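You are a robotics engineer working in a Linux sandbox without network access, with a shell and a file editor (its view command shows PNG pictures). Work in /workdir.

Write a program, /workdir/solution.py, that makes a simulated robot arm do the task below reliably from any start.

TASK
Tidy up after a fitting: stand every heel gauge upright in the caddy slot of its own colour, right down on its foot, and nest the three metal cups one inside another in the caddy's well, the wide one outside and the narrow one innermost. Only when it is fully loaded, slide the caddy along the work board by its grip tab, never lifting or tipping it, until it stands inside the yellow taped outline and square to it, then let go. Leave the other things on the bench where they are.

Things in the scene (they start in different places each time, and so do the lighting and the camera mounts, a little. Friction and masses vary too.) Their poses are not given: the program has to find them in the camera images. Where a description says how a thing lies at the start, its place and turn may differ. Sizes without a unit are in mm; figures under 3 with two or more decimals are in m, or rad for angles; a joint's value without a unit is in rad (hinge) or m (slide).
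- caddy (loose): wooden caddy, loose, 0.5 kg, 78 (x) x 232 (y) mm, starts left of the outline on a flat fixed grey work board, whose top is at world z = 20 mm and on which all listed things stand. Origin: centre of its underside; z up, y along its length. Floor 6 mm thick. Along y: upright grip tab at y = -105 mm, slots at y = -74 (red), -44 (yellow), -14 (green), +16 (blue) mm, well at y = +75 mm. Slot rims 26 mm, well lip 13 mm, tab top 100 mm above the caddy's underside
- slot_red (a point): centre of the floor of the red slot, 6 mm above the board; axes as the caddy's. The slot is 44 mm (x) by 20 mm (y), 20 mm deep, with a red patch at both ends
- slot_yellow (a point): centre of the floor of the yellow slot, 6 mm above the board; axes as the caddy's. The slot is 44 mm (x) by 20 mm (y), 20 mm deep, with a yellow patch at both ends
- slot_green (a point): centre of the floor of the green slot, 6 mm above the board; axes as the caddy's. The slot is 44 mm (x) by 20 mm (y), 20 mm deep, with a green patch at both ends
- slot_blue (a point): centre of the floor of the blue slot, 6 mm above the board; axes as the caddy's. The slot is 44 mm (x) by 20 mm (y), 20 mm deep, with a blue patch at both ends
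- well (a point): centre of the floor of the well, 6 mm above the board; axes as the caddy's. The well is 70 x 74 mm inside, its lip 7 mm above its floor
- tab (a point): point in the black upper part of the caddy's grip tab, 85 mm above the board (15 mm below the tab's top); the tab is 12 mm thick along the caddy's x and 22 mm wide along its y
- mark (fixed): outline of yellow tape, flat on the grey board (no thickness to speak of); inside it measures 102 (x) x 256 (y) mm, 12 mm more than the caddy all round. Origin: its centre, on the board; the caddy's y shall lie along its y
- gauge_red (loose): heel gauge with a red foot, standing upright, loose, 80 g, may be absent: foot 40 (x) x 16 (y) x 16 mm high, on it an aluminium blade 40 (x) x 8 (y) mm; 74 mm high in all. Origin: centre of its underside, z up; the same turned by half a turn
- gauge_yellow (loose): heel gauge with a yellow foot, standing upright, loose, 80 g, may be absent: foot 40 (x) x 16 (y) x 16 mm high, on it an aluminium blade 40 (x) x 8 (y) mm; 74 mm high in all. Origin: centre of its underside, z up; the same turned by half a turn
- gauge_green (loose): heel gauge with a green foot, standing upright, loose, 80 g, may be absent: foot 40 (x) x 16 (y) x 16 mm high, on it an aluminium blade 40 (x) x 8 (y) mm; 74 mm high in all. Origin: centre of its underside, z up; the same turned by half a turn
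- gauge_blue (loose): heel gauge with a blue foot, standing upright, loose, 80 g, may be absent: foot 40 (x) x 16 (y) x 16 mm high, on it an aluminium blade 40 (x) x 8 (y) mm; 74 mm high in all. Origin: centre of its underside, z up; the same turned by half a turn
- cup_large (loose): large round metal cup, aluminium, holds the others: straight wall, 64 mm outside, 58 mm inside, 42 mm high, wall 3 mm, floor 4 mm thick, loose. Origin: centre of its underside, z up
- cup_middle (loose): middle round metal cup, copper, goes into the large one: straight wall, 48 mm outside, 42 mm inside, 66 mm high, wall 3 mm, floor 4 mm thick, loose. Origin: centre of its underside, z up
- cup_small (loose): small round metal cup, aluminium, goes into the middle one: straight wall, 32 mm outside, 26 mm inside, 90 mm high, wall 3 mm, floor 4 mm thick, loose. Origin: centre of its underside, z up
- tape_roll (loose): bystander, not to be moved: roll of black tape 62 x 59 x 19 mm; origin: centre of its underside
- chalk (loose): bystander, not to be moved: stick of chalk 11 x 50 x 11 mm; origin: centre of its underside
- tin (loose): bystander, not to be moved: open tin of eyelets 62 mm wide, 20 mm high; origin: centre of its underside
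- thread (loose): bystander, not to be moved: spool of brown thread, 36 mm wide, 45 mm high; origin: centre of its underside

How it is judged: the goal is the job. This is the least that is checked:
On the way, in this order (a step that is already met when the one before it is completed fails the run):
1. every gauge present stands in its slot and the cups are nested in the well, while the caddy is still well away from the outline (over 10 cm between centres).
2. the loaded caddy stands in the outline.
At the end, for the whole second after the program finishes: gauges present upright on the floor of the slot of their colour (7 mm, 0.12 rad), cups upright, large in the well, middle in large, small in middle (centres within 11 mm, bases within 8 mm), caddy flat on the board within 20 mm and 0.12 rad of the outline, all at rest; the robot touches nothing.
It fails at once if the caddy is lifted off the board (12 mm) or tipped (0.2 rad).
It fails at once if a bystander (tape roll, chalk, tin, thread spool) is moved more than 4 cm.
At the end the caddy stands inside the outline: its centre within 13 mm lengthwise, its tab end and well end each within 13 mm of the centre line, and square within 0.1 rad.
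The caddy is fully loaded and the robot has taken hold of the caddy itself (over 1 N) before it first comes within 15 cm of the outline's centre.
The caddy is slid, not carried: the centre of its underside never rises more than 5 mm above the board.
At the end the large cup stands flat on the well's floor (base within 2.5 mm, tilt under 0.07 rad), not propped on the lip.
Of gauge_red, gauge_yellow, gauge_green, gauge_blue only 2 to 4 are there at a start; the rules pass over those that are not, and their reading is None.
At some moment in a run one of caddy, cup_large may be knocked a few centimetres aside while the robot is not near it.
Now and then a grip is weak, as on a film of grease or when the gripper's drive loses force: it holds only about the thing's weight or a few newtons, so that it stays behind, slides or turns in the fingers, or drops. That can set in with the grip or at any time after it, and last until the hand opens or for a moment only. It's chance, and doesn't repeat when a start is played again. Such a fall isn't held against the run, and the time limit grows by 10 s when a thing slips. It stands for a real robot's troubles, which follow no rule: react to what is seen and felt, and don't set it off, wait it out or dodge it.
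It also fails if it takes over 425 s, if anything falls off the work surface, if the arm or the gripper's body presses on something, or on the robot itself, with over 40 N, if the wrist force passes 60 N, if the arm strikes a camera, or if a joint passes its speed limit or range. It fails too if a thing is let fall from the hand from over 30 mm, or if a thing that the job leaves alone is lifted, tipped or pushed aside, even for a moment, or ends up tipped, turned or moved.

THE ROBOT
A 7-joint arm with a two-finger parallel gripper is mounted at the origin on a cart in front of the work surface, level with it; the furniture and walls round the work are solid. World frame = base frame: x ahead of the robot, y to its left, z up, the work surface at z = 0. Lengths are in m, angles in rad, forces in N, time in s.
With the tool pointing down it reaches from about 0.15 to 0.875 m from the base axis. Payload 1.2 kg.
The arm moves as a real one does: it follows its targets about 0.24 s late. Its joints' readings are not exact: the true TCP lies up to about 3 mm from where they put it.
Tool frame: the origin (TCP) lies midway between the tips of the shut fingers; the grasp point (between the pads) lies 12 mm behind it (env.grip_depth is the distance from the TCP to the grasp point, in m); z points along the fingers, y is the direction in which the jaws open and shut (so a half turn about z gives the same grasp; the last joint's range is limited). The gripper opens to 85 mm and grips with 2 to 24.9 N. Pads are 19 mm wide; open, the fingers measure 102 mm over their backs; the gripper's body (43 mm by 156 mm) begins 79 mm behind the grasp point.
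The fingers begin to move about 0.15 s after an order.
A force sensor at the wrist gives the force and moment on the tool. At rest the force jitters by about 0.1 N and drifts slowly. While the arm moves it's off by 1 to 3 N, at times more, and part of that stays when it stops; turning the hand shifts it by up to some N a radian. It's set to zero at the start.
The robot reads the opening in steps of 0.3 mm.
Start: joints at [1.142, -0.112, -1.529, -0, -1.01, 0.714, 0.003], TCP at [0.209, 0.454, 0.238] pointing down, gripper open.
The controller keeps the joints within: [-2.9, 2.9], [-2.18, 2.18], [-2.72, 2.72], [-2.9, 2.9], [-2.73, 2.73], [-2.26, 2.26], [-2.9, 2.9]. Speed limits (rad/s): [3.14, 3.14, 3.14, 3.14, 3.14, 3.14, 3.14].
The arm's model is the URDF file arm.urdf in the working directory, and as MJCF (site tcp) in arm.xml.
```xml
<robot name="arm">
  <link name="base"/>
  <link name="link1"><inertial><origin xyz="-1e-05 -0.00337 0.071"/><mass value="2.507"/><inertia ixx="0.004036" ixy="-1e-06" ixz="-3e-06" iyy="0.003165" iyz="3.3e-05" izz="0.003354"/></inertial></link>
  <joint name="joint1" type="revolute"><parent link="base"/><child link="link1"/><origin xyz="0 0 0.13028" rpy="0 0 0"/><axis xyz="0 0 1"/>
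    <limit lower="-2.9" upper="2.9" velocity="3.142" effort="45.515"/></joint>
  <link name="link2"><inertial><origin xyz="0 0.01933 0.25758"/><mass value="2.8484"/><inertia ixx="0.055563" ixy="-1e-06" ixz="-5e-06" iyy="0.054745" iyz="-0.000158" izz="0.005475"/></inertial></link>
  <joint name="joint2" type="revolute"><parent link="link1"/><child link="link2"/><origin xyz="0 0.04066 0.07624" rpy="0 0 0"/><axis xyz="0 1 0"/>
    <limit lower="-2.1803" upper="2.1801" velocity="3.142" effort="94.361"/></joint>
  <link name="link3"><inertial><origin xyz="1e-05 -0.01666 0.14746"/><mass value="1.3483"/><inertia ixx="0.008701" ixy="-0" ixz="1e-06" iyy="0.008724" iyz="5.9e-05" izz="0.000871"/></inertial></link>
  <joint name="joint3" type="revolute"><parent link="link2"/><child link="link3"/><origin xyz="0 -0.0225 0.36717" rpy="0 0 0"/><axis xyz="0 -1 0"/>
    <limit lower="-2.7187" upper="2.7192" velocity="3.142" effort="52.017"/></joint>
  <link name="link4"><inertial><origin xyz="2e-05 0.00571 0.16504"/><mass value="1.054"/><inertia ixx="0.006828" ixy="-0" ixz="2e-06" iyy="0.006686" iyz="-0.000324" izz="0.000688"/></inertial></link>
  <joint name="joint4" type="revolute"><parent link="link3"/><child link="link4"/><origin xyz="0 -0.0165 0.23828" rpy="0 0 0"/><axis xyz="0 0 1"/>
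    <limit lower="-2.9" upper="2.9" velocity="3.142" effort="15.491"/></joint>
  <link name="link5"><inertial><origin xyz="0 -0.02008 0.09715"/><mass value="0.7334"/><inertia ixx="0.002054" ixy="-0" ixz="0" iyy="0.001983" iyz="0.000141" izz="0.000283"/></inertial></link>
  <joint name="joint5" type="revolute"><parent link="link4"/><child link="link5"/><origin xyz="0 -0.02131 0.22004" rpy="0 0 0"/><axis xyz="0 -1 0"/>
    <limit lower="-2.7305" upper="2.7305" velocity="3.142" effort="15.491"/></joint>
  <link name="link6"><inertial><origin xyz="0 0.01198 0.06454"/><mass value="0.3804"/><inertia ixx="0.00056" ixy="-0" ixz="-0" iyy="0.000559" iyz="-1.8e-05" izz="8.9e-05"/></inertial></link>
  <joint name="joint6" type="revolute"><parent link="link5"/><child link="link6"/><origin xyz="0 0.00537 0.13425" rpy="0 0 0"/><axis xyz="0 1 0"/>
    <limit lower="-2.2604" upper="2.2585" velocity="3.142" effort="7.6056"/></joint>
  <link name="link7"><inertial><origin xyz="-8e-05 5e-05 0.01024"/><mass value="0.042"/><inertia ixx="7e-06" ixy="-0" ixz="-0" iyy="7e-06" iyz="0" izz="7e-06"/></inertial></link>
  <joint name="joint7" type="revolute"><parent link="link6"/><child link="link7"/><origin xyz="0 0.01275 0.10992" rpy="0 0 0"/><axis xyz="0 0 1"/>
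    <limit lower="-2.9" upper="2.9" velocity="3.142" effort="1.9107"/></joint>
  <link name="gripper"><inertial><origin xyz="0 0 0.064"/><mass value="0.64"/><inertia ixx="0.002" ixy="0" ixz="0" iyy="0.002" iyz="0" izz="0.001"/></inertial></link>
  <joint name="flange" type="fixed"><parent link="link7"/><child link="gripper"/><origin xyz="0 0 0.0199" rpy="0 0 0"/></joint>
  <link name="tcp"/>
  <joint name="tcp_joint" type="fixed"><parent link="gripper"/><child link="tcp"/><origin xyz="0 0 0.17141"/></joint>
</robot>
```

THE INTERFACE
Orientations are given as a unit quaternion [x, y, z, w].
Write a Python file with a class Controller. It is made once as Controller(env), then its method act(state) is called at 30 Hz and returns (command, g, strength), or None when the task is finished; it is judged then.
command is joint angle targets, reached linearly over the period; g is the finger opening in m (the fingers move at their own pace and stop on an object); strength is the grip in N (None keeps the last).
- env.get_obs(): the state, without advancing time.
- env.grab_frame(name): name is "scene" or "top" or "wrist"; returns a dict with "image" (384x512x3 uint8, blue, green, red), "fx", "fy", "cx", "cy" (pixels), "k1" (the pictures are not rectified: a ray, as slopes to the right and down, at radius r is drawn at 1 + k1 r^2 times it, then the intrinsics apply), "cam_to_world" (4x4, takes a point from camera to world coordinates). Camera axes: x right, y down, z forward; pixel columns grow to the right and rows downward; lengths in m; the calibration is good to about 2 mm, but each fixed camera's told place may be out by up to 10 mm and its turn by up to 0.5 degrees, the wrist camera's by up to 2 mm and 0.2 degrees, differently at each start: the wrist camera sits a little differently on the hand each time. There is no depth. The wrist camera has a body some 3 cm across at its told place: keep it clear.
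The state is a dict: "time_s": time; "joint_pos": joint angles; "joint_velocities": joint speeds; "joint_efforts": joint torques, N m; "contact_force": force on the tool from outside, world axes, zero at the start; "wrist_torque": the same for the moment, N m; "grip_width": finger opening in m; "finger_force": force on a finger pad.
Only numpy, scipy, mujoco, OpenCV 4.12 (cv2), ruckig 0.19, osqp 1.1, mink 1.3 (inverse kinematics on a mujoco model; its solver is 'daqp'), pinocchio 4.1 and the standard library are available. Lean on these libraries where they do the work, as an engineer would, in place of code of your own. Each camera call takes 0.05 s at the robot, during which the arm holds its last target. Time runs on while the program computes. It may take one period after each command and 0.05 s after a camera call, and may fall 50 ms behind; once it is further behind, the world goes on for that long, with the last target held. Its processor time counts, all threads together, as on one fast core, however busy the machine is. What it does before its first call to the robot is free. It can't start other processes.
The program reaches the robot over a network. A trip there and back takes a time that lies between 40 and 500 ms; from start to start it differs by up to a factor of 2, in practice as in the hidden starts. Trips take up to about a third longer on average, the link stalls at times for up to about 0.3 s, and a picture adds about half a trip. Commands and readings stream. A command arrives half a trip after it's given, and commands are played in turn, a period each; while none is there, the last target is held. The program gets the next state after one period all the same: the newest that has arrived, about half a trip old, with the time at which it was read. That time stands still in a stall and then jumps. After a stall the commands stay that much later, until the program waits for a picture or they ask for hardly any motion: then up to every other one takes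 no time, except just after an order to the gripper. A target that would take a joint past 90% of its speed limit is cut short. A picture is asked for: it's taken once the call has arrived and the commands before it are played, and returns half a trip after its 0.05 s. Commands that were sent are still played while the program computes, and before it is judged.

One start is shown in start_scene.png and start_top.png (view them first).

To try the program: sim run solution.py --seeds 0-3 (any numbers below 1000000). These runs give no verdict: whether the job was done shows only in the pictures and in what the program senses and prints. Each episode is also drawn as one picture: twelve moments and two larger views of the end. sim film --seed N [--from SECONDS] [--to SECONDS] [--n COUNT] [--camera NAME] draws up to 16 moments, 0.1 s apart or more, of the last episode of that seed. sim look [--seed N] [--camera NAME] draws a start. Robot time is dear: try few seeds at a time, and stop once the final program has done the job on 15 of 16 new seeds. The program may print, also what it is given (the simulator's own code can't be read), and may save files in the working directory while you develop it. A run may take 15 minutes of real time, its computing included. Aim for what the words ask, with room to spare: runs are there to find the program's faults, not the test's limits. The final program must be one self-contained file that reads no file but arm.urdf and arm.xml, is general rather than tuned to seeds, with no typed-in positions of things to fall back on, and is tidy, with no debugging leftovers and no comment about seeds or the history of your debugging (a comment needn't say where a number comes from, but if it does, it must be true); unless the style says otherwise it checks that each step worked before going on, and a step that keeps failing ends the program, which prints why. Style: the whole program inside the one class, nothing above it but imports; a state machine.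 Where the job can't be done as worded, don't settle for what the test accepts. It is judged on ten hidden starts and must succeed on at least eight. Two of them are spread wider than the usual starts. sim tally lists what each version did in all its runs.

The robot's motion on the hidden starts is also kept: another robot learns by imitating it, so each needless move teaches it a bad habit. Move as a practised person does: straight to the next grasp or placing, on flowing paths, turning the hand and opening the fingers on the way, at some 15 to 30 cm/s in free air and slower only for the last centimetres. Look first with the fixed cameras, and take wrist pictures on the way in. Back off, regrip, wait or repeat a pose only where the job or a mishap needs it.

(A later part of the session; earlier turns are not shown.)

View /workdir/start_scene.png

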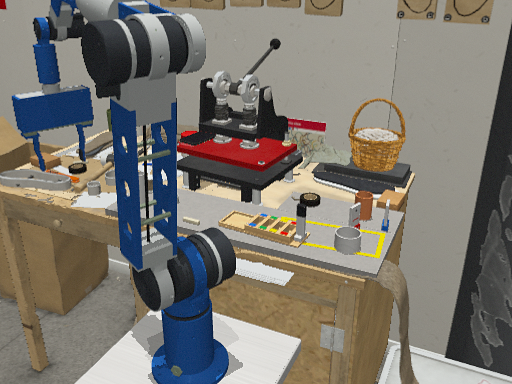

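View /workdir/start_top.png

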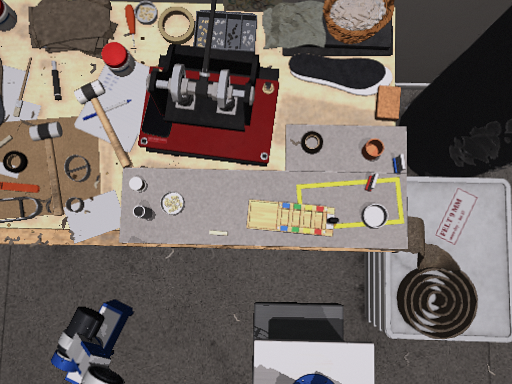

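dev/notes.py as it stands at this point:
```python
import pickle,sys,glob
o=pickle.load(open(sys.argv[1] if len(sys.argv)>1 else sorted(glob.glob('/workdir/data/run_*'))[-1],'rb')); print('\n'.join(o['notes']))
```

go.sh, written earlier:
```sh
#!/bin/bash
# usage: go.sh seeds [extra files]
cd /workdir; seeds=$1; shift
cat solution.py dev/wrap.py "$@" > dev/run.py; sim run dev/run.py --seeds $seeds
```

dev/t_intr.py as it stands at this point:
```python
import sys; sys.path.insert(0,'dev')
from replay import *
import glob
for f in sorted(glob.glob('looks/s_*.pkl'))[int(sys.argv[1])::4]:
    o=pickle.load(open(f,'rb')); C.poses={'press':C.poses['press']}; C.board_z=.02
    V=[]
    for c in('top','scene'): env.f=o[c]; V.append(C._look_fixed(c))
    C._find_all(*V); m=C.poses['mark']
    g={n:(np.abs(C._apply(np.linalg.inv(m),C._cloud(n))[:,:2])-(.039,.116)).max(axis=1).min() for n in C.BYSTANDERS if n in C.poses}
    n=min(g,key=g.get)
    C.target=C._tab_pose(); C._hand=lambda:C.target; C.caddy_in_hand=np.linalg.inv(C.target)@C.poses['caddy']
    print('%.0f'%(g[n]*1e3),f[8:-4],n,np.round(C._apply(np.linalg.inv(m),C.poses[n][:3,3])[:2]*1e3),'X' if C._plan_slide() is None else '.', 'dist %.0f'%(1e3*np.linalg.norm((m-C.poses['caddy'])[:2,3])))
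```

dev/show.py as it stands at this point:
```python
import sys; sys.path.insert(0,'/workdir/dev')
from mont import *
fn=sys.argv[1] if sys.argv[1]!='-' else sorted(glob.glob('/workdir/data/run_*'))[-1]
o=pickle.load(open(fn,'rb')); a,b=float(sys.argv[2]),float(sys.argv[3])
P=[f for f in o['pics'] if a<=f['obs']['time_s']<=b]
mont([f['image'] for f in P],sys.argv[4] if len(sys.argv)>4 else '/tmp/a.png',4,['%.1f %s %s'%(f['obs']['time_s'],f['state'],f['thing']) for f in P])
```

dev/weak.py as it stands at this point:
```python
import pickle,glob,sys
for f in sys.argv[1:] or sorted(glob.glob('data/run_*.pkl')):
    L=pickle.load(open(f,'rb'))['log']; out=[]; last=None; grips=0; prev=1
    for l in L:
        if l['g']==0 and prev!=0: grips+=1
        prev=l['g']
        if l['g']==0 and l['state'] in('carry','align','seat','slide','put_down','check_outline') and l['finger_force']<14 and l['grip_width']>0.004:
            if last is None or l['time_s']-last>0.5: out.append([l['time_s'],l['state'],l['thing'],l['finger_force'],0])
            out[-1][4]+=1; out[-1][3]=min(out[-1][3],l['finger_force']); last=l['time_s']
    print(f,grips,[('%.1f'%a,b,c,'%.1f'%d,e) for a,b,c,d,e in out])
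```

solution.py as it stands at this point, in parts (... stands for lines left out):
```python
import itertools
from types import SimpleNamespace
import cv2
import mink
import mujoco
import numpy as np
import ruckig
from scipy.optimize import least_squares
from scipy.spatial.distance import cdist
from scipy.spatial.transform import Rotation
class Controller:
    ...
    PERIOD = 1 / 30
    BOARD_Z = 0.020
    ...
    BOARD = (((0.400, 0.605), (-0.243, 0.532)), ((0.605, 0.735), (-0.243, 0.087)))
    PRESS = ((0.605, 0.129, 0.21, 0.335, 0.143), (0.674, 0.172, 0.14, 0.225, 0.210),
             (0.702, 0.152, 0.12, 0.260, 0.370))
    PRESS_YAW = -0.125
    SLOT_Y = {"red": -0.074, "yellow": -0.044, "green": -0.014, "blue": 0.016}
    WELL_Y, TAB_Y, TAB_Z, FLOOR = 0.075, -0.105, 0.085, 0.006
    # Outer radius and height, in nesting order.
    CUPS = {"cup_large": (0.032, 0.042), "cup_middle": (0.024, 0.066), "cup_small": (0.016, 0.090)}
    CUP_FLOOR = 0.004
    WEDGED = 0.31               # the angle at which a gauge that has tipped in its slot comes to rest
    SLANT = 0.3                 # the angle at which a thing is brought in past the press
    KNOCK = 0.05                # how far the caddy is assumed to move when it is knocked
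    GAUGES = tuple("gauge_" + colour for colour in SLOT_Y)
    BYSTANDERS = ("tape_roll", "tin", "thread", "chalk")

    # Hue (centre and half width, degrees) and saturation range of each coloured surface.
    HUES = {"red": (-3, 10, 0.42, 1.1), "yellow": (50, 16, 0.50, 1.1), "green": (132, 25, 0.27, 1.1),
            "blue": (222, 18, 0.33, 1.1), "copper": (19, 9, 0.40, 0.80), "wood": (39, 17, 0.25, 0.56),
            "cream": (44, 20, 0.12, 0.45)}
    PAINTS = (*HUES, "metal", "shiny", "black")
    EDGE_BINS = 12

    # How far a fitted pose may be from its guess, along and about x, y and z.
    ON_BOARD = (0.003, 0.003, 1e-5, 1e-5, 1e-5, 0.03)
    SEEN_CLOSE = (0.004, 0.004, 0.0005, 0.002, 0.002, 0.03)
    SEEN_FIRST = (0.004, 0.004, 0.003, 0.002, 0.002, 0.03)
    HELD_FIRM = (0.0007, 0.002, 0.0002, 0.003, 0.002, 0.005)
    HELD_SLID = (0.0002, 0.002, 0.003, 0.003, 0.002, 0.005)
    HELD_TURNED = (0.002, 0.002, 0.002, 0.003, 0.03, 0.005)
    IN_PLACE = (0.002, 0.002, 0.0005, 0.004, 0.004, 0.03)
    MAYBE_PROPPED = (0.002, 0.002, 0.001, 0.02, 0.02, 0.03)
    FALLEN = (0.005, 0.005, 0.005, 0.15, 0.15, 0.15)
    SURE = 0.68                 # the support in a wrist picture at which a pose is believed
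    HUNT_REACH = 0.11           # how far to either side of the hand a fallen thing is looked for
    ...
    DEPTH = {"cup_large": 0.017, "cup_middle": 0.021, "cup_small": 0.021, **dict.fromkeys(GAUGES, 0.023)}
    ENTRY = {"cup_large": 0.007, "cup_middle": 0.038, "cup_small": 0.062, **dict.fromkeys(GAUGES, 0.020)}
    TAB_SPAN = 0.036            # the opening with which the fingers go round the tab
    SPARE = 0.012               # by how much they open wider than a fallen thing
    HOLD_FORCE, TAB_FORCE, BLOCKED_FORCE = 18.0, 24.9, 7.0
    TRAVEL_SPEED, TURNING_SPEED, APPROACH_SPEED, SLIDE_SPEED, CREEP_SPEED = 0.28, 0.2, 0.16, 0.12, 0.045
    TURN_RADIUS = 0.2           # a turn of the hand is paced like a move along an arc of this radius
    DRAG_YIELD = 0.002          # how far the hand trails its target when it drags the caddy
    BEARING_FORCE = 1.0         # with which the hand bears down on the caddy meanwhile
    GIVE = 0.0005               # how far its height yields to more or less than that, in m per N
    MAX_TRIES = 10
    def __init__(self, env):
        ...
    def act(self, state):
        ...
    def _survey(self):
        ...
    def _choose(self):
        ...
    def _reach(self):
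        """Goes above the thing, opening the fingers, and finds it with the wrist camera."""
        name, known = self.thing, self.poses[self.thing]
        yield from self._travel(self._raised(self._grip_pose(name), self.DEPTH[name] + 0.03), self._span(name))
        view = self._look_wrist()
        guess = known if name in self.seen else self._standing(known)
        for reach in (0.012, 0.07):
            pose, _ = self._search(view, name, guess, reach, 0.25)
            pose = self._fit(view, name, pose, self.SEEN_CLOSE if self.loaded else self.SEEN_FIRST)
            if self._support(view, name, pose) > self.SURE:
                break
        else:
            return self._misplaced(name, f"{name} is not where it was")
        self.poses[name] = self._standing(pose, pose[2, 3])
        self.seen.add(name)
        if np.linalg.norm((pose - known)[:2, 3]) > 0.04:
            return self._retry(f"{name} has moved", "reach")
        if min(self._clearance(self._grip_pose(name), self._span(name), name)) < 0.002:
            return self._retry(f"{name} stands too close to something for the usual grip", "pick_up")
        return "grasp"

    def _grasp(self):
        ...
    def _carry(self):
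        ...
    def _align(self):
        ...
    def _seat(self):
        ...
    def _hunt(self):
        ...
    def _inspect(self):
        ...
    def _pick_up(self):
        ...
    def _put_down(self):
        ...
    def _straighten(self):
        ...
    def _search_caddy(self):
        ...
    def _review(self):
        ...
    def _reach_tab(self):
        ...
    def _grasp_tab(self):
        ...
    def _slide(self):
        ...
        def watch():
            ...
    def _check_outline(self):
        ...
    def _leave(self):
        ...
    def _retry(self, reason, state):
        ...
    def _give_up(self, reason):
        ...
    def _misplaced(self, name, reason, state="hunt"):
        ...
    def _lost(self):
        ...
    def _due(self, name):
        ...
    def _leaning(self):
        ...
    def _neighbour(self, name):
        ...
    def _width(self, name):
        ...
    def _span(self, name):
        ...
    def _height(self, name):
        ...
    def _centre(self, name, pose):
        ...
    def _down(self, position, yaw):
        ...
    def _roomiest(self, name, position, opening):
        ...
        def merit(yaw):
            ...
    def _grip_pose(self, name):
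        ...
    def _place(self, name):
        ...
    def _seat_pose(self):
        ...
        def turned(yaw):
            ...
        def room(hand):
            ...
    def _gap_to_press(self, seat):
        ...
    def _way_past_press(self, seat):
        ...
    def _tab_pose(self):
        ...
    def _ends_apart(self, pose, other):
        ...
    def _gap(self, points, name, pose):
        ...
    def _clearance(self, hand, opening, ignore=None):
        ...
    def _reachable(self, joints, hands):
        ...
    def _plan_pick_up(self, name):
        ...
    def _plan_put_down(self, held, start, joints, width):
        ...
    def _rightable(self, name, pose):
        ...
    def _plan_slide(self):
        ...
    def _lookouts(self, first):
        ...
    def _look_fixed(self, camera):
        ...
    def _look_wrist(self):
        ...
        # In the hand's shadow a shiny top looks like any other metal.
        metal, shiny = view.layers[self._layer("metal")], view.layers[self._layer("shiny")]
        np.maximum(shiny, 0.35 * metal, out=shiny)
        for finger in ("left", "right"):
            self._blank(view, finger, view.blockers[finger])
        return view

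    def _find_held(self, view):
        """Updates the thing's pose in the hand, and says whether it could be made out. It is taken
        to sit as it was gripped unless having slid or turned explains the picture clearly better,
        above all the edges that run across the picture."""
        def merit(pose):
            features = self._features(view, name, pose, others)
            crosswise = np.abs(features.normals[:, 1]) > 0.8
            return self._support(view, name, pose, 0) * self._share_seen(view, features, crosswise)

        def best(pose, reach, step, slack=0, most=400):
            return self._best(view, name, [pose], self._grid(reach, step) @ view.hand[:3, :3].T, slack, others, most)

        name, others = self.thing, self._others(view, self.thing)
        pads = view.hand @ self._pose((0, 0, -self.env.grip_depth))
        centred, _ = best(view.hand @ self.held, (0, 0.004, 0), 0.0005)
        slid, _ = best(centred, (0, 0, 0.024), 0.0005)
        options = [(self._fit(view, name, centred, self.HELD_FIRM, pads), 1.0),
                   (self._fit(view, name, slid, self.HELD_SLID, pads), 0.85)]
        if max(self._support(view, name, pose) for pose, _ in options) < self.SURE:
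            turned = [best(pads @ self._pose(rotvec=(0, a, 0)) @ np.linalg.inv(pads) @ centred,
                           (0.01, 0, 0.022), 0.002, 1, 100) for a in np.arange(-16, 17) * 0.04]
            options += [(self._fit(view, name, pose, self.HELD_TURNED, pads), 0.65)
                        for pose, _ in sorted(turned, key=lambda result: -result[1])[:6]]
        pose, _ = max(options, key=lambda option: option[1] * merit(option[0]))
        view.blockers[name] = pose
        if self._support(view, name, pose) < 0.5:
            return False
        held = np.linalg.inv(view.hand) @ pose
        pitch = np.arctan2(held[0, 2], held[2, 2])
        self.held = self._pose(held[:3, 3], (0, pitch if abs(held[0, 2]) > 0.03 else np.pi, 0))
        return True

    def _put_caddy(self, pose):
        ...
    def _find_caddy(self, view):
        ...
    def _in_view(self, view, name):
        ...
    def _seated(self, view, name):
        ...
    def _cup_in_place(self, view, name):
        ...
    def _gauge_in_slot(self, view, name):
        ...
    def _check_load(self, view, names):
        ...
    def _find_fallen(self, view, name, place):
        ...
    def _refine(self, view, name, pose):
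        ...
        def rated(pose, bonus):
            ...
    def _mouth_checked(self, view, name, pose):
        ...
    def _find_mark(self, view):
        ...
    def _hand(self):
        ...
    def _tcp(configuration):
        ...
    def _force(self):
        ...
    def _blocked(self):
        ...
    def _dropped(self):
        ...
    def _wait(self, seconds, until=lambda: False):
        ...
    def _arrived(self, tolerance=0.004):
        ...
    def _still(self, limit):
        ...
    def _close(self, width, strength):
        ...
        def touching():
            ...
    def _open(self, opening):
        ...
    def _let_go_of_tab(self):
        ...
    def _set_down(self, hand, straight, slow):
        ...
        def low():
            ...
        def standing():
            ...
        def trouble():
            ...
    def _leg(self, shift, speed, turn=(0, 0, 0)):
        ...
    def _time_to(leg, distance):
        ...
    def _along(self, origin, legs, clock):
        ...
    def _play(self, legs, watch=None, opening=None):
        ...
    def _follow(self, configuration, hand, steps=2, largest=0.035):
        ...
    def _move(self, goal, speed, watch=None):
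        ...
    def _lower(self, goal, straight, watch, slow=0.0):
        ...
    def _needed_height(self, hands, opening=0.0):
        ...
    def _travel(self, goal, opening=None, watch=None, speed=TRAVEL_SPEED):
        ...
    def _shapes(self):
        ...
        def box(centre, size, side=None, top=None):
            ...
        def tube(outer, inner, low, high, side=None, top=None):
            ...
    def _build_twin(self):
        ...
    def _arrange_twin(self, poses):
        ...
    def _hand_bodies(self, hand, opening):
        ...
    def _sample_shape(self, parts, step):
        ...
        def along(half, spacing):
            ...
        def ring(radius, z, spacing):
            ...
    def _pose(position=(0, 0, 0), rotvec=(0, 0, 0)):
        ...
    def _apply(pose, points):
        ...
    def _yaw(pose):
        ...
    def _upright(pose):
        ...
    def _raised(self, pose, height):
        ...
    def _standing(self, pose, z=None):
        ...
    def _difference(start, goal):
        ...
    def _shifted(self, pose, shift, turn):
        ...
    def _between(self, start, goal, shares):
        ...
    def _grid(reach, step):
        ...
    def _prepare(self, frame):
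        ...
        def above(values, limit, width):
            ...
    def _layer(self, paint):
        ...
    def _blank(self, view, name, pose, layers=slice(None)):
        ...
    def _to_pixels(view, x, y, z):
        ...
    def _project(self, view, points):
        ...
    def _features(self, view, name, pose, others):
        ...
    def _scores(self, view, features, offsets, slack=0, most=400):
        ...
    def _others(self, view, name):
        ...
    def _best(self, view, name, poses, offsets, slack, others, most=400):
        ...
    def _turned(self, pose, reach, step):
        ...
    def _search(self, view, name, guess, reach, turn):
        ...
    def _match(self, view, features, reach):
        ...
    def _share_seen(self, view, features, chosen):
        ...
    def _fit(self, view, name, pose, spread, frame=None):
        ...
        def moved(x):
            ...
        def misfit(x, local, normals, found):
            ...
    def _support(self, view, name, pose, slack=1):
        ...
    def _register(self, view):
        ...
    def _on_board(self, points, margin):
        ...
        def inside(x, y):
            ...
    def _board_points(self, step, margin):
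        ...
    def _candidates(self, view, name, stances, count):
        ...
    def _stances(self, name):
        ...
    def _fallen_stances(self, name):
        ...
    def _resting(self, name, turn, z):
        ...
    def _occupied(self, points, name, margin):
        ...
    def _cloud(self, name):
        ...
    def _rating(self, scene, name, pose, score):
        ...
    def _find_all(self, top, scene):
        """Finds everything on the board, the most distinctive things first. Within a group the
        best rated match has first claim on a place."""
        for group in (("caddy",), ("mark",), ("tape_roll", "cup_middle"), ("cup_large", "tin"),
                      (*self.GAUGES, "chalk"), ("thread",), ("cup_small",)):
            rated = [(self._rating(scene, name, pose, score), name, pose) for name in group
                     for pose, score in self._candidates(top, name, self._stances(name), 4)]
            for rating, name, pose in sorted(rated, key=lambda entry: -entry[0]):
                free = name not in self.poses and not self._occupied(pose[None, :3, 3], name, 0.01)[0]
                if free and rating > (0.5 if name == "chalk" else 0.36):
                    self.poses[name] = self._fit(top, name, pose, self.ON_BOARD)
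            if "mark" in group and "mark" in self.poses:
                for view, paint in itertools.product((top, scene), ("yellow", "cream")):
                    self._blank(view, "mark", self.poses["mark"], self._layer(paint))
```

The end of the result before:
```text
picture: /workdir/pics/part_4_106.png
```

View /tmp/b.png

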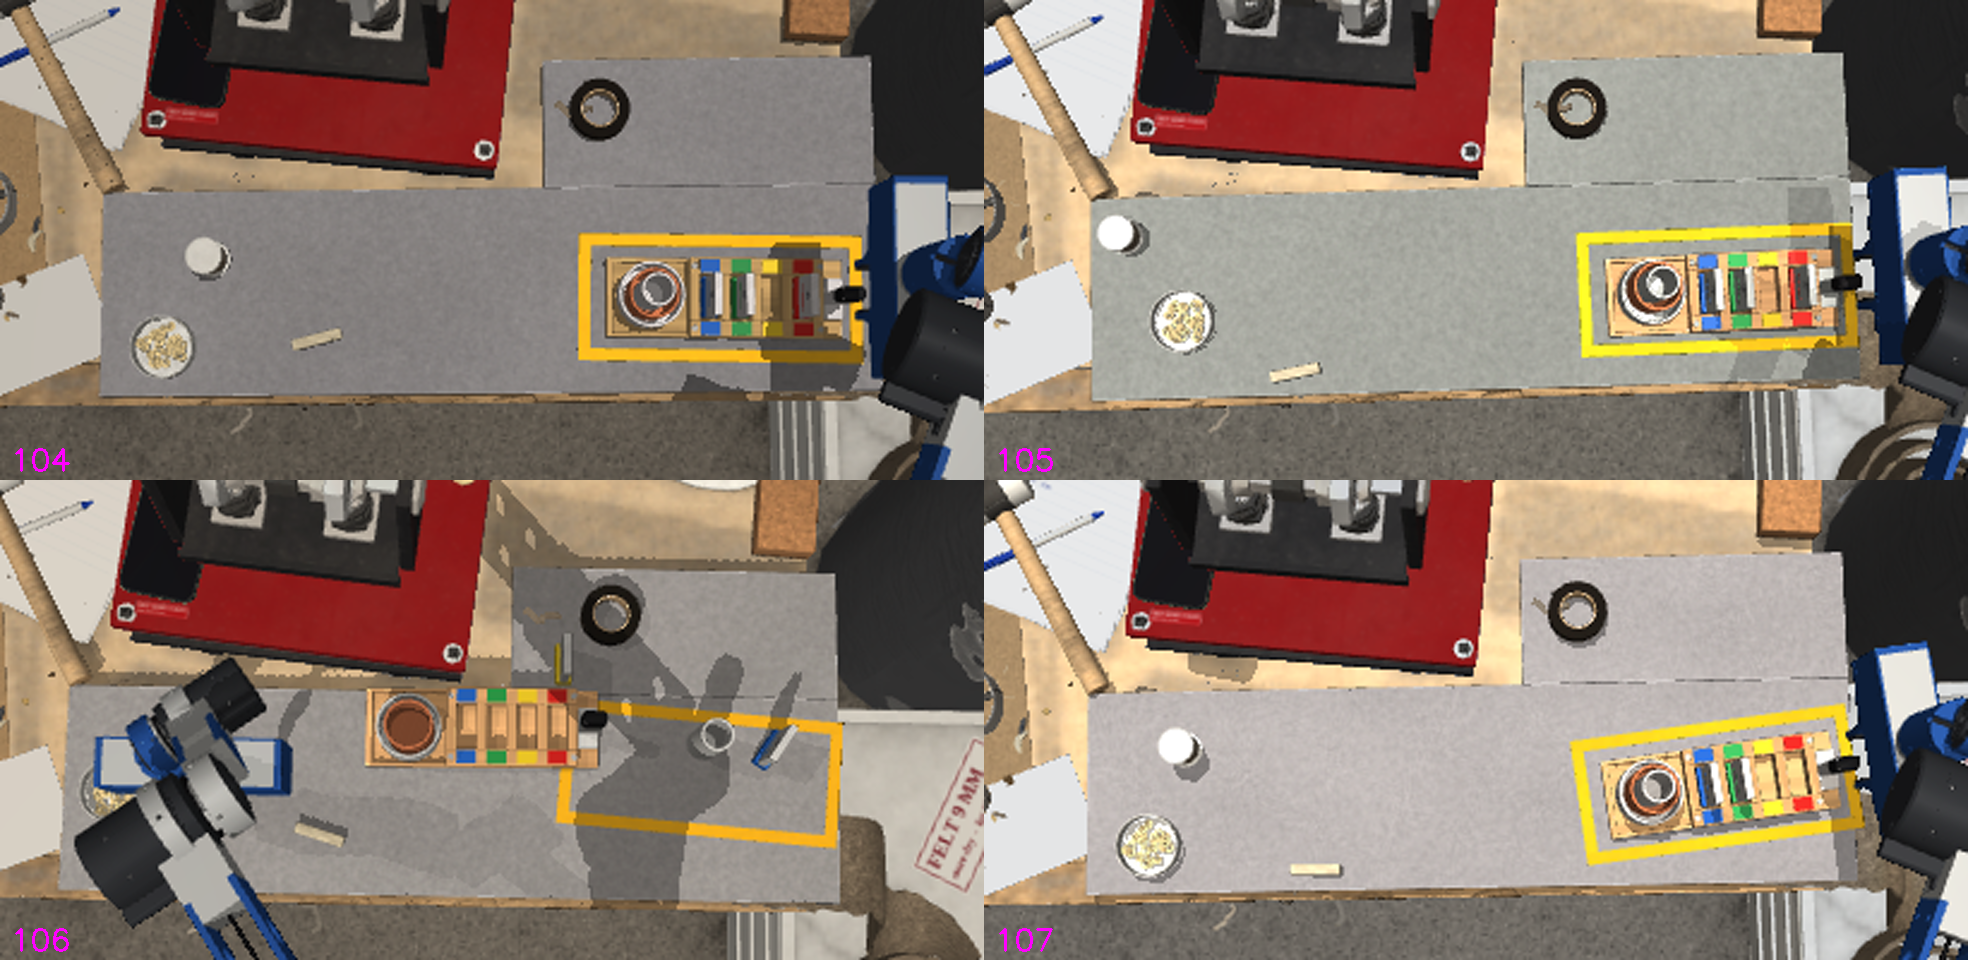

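```bash
cd /workdir && ls dev; ls looks | wc -l; ls looks | head -5; cat dev/replay.py; grep -l "looks/s_" dev/*.py; cat dev/mklook*.py dev/look*.py 2>/dev/null
```

```text
base.py
boards.py
c1.py
c2.py
c3.py
c4.py
drop.py
ed.py
ends.py
fake.py
go.sh
low.py
mk_looks.py
mk_test.py
mont.py
notes.py
part_head.py
part_model.py
part_states.py
plot.py
press.py
press2.py
probe0.py
probe1.py
probe2.py
replay.py
run.py
show.py
stats.py
t_ba.py
t_block.py
t_both.py
t_cmp.py
t_duck.py
t_end.py
t_g.py
t_held.py
t_held2.py
t_intr.py
t_lean.py
t_looks.py
t_nom.py
t_plan.py
t_reach.py
t_reg.py
t_seated.py
t_slide.py
t_survey.py
t_tab.py
t_w.py
tabslip.py
tip.py
trace.py
u.py
v1.py
v2.py
v3.py
v4.py
v5.py
v6.py
weak.py
wrap.py
394
o_0.png
o_1.png
o_10.png
o_11.png
o_14.png
import os; os.environ['OPENBLAS_NUM_THREADS']='1'
import sys,time; sys.path.insert(0,'/workdir/dev')
from mont import *
exec(open('/workdir/solution.py').read())
class Env:
    grip_depth=0.012
    def grab_frame(s,n): return {k:s.f[k] for k in ('image','fx','fy','cx','cy','k1','cam_to_world')}
    def get_obs(s): return s.f['obs']
env=Env(); C=Controller(env)
def load(f):
    env.f=f; C.poses=dict(f['poses']); C.loaded=dict(f['loaded']); C.held=f['held']; C.thing=f['thing']; C.mount=f['mount']; C.board_z=f['board_z']; C.target=f['target']; C.reading=f['obs']
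    return C._look_wrist() if f['cam']=='wrist' else C._look_fixed(f['cam'])
def runs(): return sorted(glob.glob('/workdir/data/run_*'))
def overlay(v,items,centre=None,half=(60,90),k=5):
    im=cv2.resize(v.image,None,fx=k,fy=k,interpolation=cv2.INTER_CUBIC); im=cv2.convertScaleAbs(im,alpha=1.3)
    for n,p,col in items:
        for u in C._project(v,C._features(v,n,p,C._others(v,n)).edges): cv2.circle(im,tuple((u*k+(k-1)/2).round().astype(int)),1,col,-1)
    if centre is None: return im
    x,y=np.clip(np.array(centre,int),half,(512-half[0],384-half[1])); return im[(y-half[1])*k:(y+half[1])*k,(x-half[0])*k:(x+half[0])*k]
dev/mk_looks.py
dev/t_block.py
dev/t_both.py
dev/t_intr.py
dev/t_slide.py
```

```bash
cd /workdir && cat dev/mk_looks.py; cat > dev/stop.py <<'E'

_W2 = Controller
class Controller(_W2):
    def _retry(s, reason, state):
        print(reason); return "failed"
    def _find_all(s, *a):
        super()._find_all(*a); s.wanted0 = 1
    def _choose(s):
        yield from ()
        s.thing = "cup_small"
        return "reach"
    def _grasp(s):
        yield from ()
        if getattr(s, 'once', 0): return "done"
        s.once = 1
        s.poses["cup_small"], s.poses["thread"] = s.poses.get("thread"), s.poses["cup_small"]
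        return "reach"
E
dev/go.sh 106 dev/stop.py; python dev/notes.py
```

```text
# stores registered frames for the pictures drawn by sim look
import sys; sys.argv=[sys.argv[0],'0','0']+sys.argv[1:]
exec(open('dev/t_looks.py').read())
for s in range(int(sys.argv[3]),int(sys.argv[4])):
    C.poses={'press':C.poses['press']}; o={}
    for c in('top','scene'):
        im=cv2.imread(f'looks/{c}_{s}.png'); v=view(c,im)[1]; o[c]=dict(K[0][c],image=im,cam_to_world=v.cam_to_world)
    pickle.dump(o,open(f'looks/s_{s}.pkl','wb'))
seed 106: ran (9.34 s, 1.41 s of it while the program computed)
  peaks (forces smoothed over 0.04 s; joint_speed as a share of its limit): {'wrist_N': 2.0, 'joint_speed': 0.2}
  printed:
    data/run_1799232232_a00e.pkl
seed 106 drawn, picture: /workdir/pics/film_47_106.png
1 run
  0.00 survey None cpu 1.13
  2.66 reach cup_small cpu 0.01
  4.99    sup cup_small 0.67 [498.  363.2   9.2] yaw 0.000 up 1.000
  4.99    sup cup_small 0.74 [503.6 360.   16.2] yaw 0.000 up 1.000
  4.99 reach cup_small cpu 0.10
  7.92    sup cup_small 0.90 [ 554.3 -107.8   17.5] yaw -0.000 up 1.000
  7.92 done cup_small cpu 0.04
```

```bash
cd /workdir && python - <<'E'
import pickle
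o=pickle.load(open('data/run_1799232232_a00e.pkl','rb'))
pickle.dump({p['cam']:{k:p[k] for k in ('image','fx','fy','cx','cy','k1','cam_to_world')} for p in o['pics'][:3] if p['cam']!='wrist'},open('looks/s_106.pkl','wb'))
E
cat > dev/t_pair.py <<'E'
import sys; sys.path.insert(0,'dev')
from replay import *
import glob,os
out={}
for f in sorted(glob.glob('looks/s_*.pkl'))[int(sys.argv[1])::4]:
    s=f[8:-4]; o=pickle.load(open(f,'rb')); C.poses={'press':C.poses['press']}; C.board_z=.02
    V=[]
    for c in('top','scene'): env.f=o[c]; V.append(C._look_fixed(c))
    C._find_all(*V)
    if s=='106' and C.poses['cup_small'][1,3]>0: C.poses['cup_small'],C.poses['thread']=C.poses['thread'],C.poses['cup_small']
    out[s]=dict(C.poses)
pickle.dump(out,open(f'/tmp/truth{sys.argv[1]}.pkl','wb'))
E
(for a in 0 1 2 3; do python dev/t_pair.py $a & done; wait)
python - <<'E'
import pickle
T={}
for a in range(4): T.update(pickle.load(open(f'/tmp/truth{a}.pkl','rb')))
pickle.dump(T,open('dev/truth.pkl','wb'))
E
cat > dev/t_pair2.py <<'E'
import sys; sys.path.insert(0,'dev')
from replay import *
T=pickle.load(open('dev/truth.pkl','rb')); R={}; tiles=[]
for s,P in T.items():
    o=pickle.load(open(f'looks/s_{s}.pkl','rb')); C.poses={'press':P['press']}; C.board_z=.02
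    V=[]
    for c in('top','scene'): env.f=o[c]; V.append(C._look_fixed(c))
    top,scene=V
    for a,b in (('cup_small','thread'),('cup_large','tin')):
        C.poses={n:p for n,p in P.items() if n not in (a,b)}
        r=[]
        for n,at in ((a,a),(b,a),(a,b),(b,b)):
            p,q=C._search(top,n,C._standing(P[at]),.02,0); r.append(C._rating(scene,n,p,q))
        R.setdefault(a,[]).append((round(r[0]+r[3]-r[1]-r[2],2),s,np.round(r,2).tolist()))
    row=[]
    for v in V:
        for n in ('cup_small','thread'):
            u=C._project(v,C._apply(P[n],np.array((0,0,.04)))).astype(int); row.append(cv2.resize(cv2.getRectSubPix(v.image,(40,40),tuple(u.astype(float))),None,fx=4,fy=4,interpolation=cv2.INTER_CUBIC))
    t=np.hstack(row); cv2.putText(t,s,(2,14),0,.5,(255,0,255),1); tiles.append((R['cup_small'][-1][0],t))
for a in R:
    print(a); [print('  ',x) for x in sorted(R[a])[:8]]
tiles=[t for _,t in sorted(tiles,key=lambda x:x[0])][:12]
cv2.imwrite('/tmp/a.png',np.vstack([np.hstack(tiles[i:i+2]) for i in range(0,12,2)]))
E
python dev/t_pair2.py
```

View /tmp/a.png

```text
cup_small
   (np.float64(0.12), '106', [0.71, 0.47, 0.53, 0.4])
   (np.float64(0.27), '318', [0.52, 0.31, 0.51, 0.56])
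   (np.float64(0.27), '371', [0.62, 0.46, 0.66, 0.77])
   (np.float64(0.29), '331', [0.63, 0.42, 0.69, 0.77])
   (np.float64(0.29), '365', [0.62, 0.35, 0.72, 0.75])
   (np.float64(0.3), '307', [0.63, 0.3, 0.57, 0.54])
   (np.float64(0.31), '343', [0.75, 0.55, 0.67, 0.78])
   (np.float64(0.32), '345', [0.67, 0.43, 0.67, 0.75])
cup_large
   (np.float64(0.58), '1', [0.79, 0.28, 0.5, 0.58])
   (np.float64(0.59), '317', [0.67, 0.31, 0.4, 0.64])
   (np.float64(0.6), '358', [0.7, 0.33, 0.5, 0.73])
   (np.float64(0.61), '305', [0.75, 0.23, 0.55, 0.64])
   (np.float64(0.62), '315', [0.81, 0.36, 0.51, 0.68])
   (np.float64(0.63), '320', [0.78, 0.3, 0.52, 0.67])
   (np.float64(0.63), '370', [0.69, 0.25, 0.48, 0.66])
   (np.float64(0.63), '6', [0.63, 0.23, 0.41, 0.64])
```

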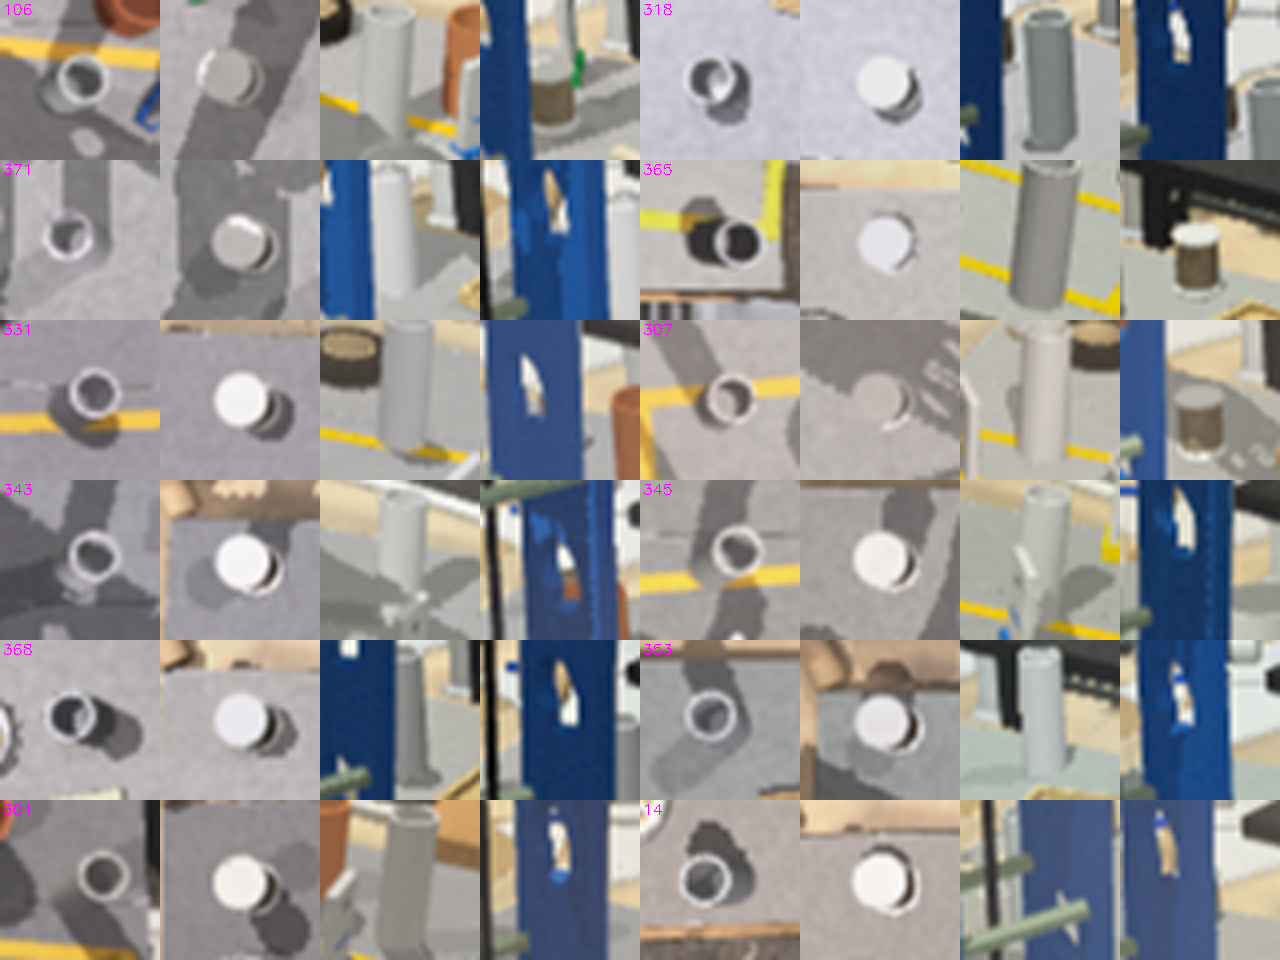

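```bash
cd /workdir && python - <<'E'
exec(open('dev/ed.py').read())
rep('''    BYSTANDERS = ("tape_roll", "tin", "thread", "chalk")
''','''    BYSTANDERS = ("tape_roll", "tin", "thread", "chalk")
    # The bystander that each cup resembles when seen from above.
    LOOKALIKES = {"cup_middle": "tape_roll", "cup_large": "tin", "cup_small": "thread"}
''')
rep('''        guess = known if name in self.seen else self._standing(known)
''','''        if name not in self.seen and self._mistaken(view, name):
            return self._retry(f"what was taken for {name} is the {self.LOOKALIKES[name]}", "reach")
        guess = known if name in self.seen else self._standing(known)
''')
rep('''    def _find_held(self, view):
''','''    def _mistaken(self, view, name):
        """Whether what was taken for a cup is rather its lookalike; if so, the two change places."""
        other, before = self.LOOKALIKES.get(name), self.poses
        if other not in before:
            return False
        _, own = self._search(view, name, self._standing(before[name]), 0.015, 0)
        self.poses = {**before, name: before[other], other: before[name]}
        _, rival = self._search(view, other, self._standing(before[name]), 0.015, 0)
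        if rival <= own:
            self.poses = before
        return rival > own

    def _find_held(self, view):
''')
between('''        """Finds everything on the board, the most''','''            for rating, name, pose in sorted(rated''','''        """Finds everything on the board, the most distinctive things first. A cup and its lookalike
        get the two places that suit them best together; otherwise the best rated match has first claim."""
        middle, large, small = self.LOOKALIKES.items()
        for group in (("caddy",), ("mark",), middle, large, (*self.GAUGES, "chalk"), small):
            rated = [(self._rating(scene, name, pose, score), name, pose) for name in group
                     for pose, score in self._candidates(top, name, self._stances(name), 4)]
            if group[0] in self.LOOKALIKES:
                pairs = [(a, b) for a, b in itertools.combinations(rated, 2)
                         if a[1] != b[1] and np.linalg.norm((a[2] - b[2])[:2, 3]) > 0.035]
                rated = max(pairs, key=lambda pair: pair[0][0] + pair[1][0], default=rated)
''')
save()
E
tail -22 solution.py
cat > dev/t_same.py <<'E'
import sys; sys.path.insert(0,'dev')
from replay import *
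T=pickle.load(open('dev/truth.pkl','rb'))
for s in sorted(T)[int(sys.argv[1])::4]:
    P=T[s]; o=pickle.load(open(f'looks/s_{s}.pkl','rb')); C.poses={'press':P['press']}; C.board_z=.02
    V=[]
    for c in('top','scene'): env.f=o[c]; V.append(C._look_fixed(c))
    C._find_all(*V)
    d={n:(round(1e3*np.linalg.norm((P[n]-C.poses[n])[:2,3])) if n in P and n in C.poses else 'new' if n in C.poses else 'gone') for n in {*P,*C.poses}}
    d={n:x for n,x in d.items() if isinstance(x,str) or x>3}
    if d: print(s,d)
E
(for a in 0 1 2 3; do python dev/t_same.py $a & done; wait)
cat > dev/t_mist.py <<'E'
import sys; sys.path.insert(0,'dev')
from replay import *
R=[]
o=C._search
def sp(*a):
    r=o(*a); S.append(round(float(r[1]),2)); return r
C._search=sp
for f in sorted(glob.glob('data/run_*.pkl')):
    for p in pickle.load(open(f,'rb'))['pics']:
        if p['state']=='reach' and p['thing'] in C.CUPS:
            v=load(p); S=[]; m=C._mistaken(v,p['thing'])
            if S: R.append((round(S[0]-S[1],2),S,bool(m),p['thing'],f[-8:-4],round(p['obs']['time_s'])))
for r in sorted(R)[:12]: print(r)
print(len(R))
E
python dev/t_mist.py
```

```text
            score += np.clip(self._search(scene, name, pose, 0.008, 0.1)[1] - 0.4, -0.15, 0.35) / 2
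        juts = name not in ("caddy", "mark") and not self._on_board(self._apply(pose, model.points), 0.0).all()
        return score - 0.1 * juts

    def _find_all(self, top, scene):
        """Finds everything on the board, the most distinctive things first. A cup and its lookalike
        get the two places that suit them best together; otherwise the best rated match has first claim."""
        middle, large, small = self.LOOKALIKES.items()
        for group in (("caddy",), ("mark",), middle, large, (*self.GAUGES, "chalk"), small):
            rated = [(self._rating(scene, name, pose, score), name, pose) for name in group
                     for pose, score in self._candidates(top, name, self._stances(name), 4)]
            if group[0] in self.LOOKALIKES:
                pairs = [(a, b) for a, b in itertools.combinations(rated, 2)
                         if a[1] != b[1] and np.linalg.norm((a[2] - b[2])[:2, 3]) > 0.035]
                rated = max(pairs, key=lambda pair: pair[0][0] + pair[1][0], default=rated)
            for rating, name, pose in sorted(rated, key=lambda entry: -entry[0]):
                free = name not in self.poses and not self._occupied(pose[None, :3, 3], name, 0.01)[0]
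                if free and rating > (0.5 if name == "chalk" else 0.36):
                    self.poses[name] = self._fit(top, name, pose, self.ON_BOARD)
            if "mark" in group and "mark" in self.poses:
                for view, paint in itertools.product((top, scene), ("yellow", "cream")):
                    self._blank(view, "mark", self.poses["mark"], self._layer(paint))
106 {'thread': 73, 'cup_small': 12}
(-0.25, [0.52, 0.77], True, 'cup_small', 'a00e', 5)
(0.26, [0.53, 0.27], False, 'cup_middle', 'e8de', 41)
(0.29, [0.67, 0.38], False, 'cup_small', '896b', 28)
(0.32, [0.67, 0.35], False, 'cup_small', 'b78b', 26)
(0.34, [0.56, 0.22], False, 'cup_middle', 'e8de', 36)
(0.35, [0.81, 0.46], False, 'cup_large', 'b78b', 6)
(0.36, [0.7, 0.34], False, 'cup_small', '0320', 25)
(0.37, [0.76, 0.39], False, 'cup_small', 'cf85', 24)
(0.37, [0.78, 0.41], False, 'cup_small', '9288', 25)
(0.38, [0.68, 0.3], False, 'cup_small', '2472', 26)
(0.38, [0.76, 0.38], False, 'cup_small', '8a52', 23)
(0.38, [0.78, 0.4], False, 'cup_small', '2473', 25)
64
```

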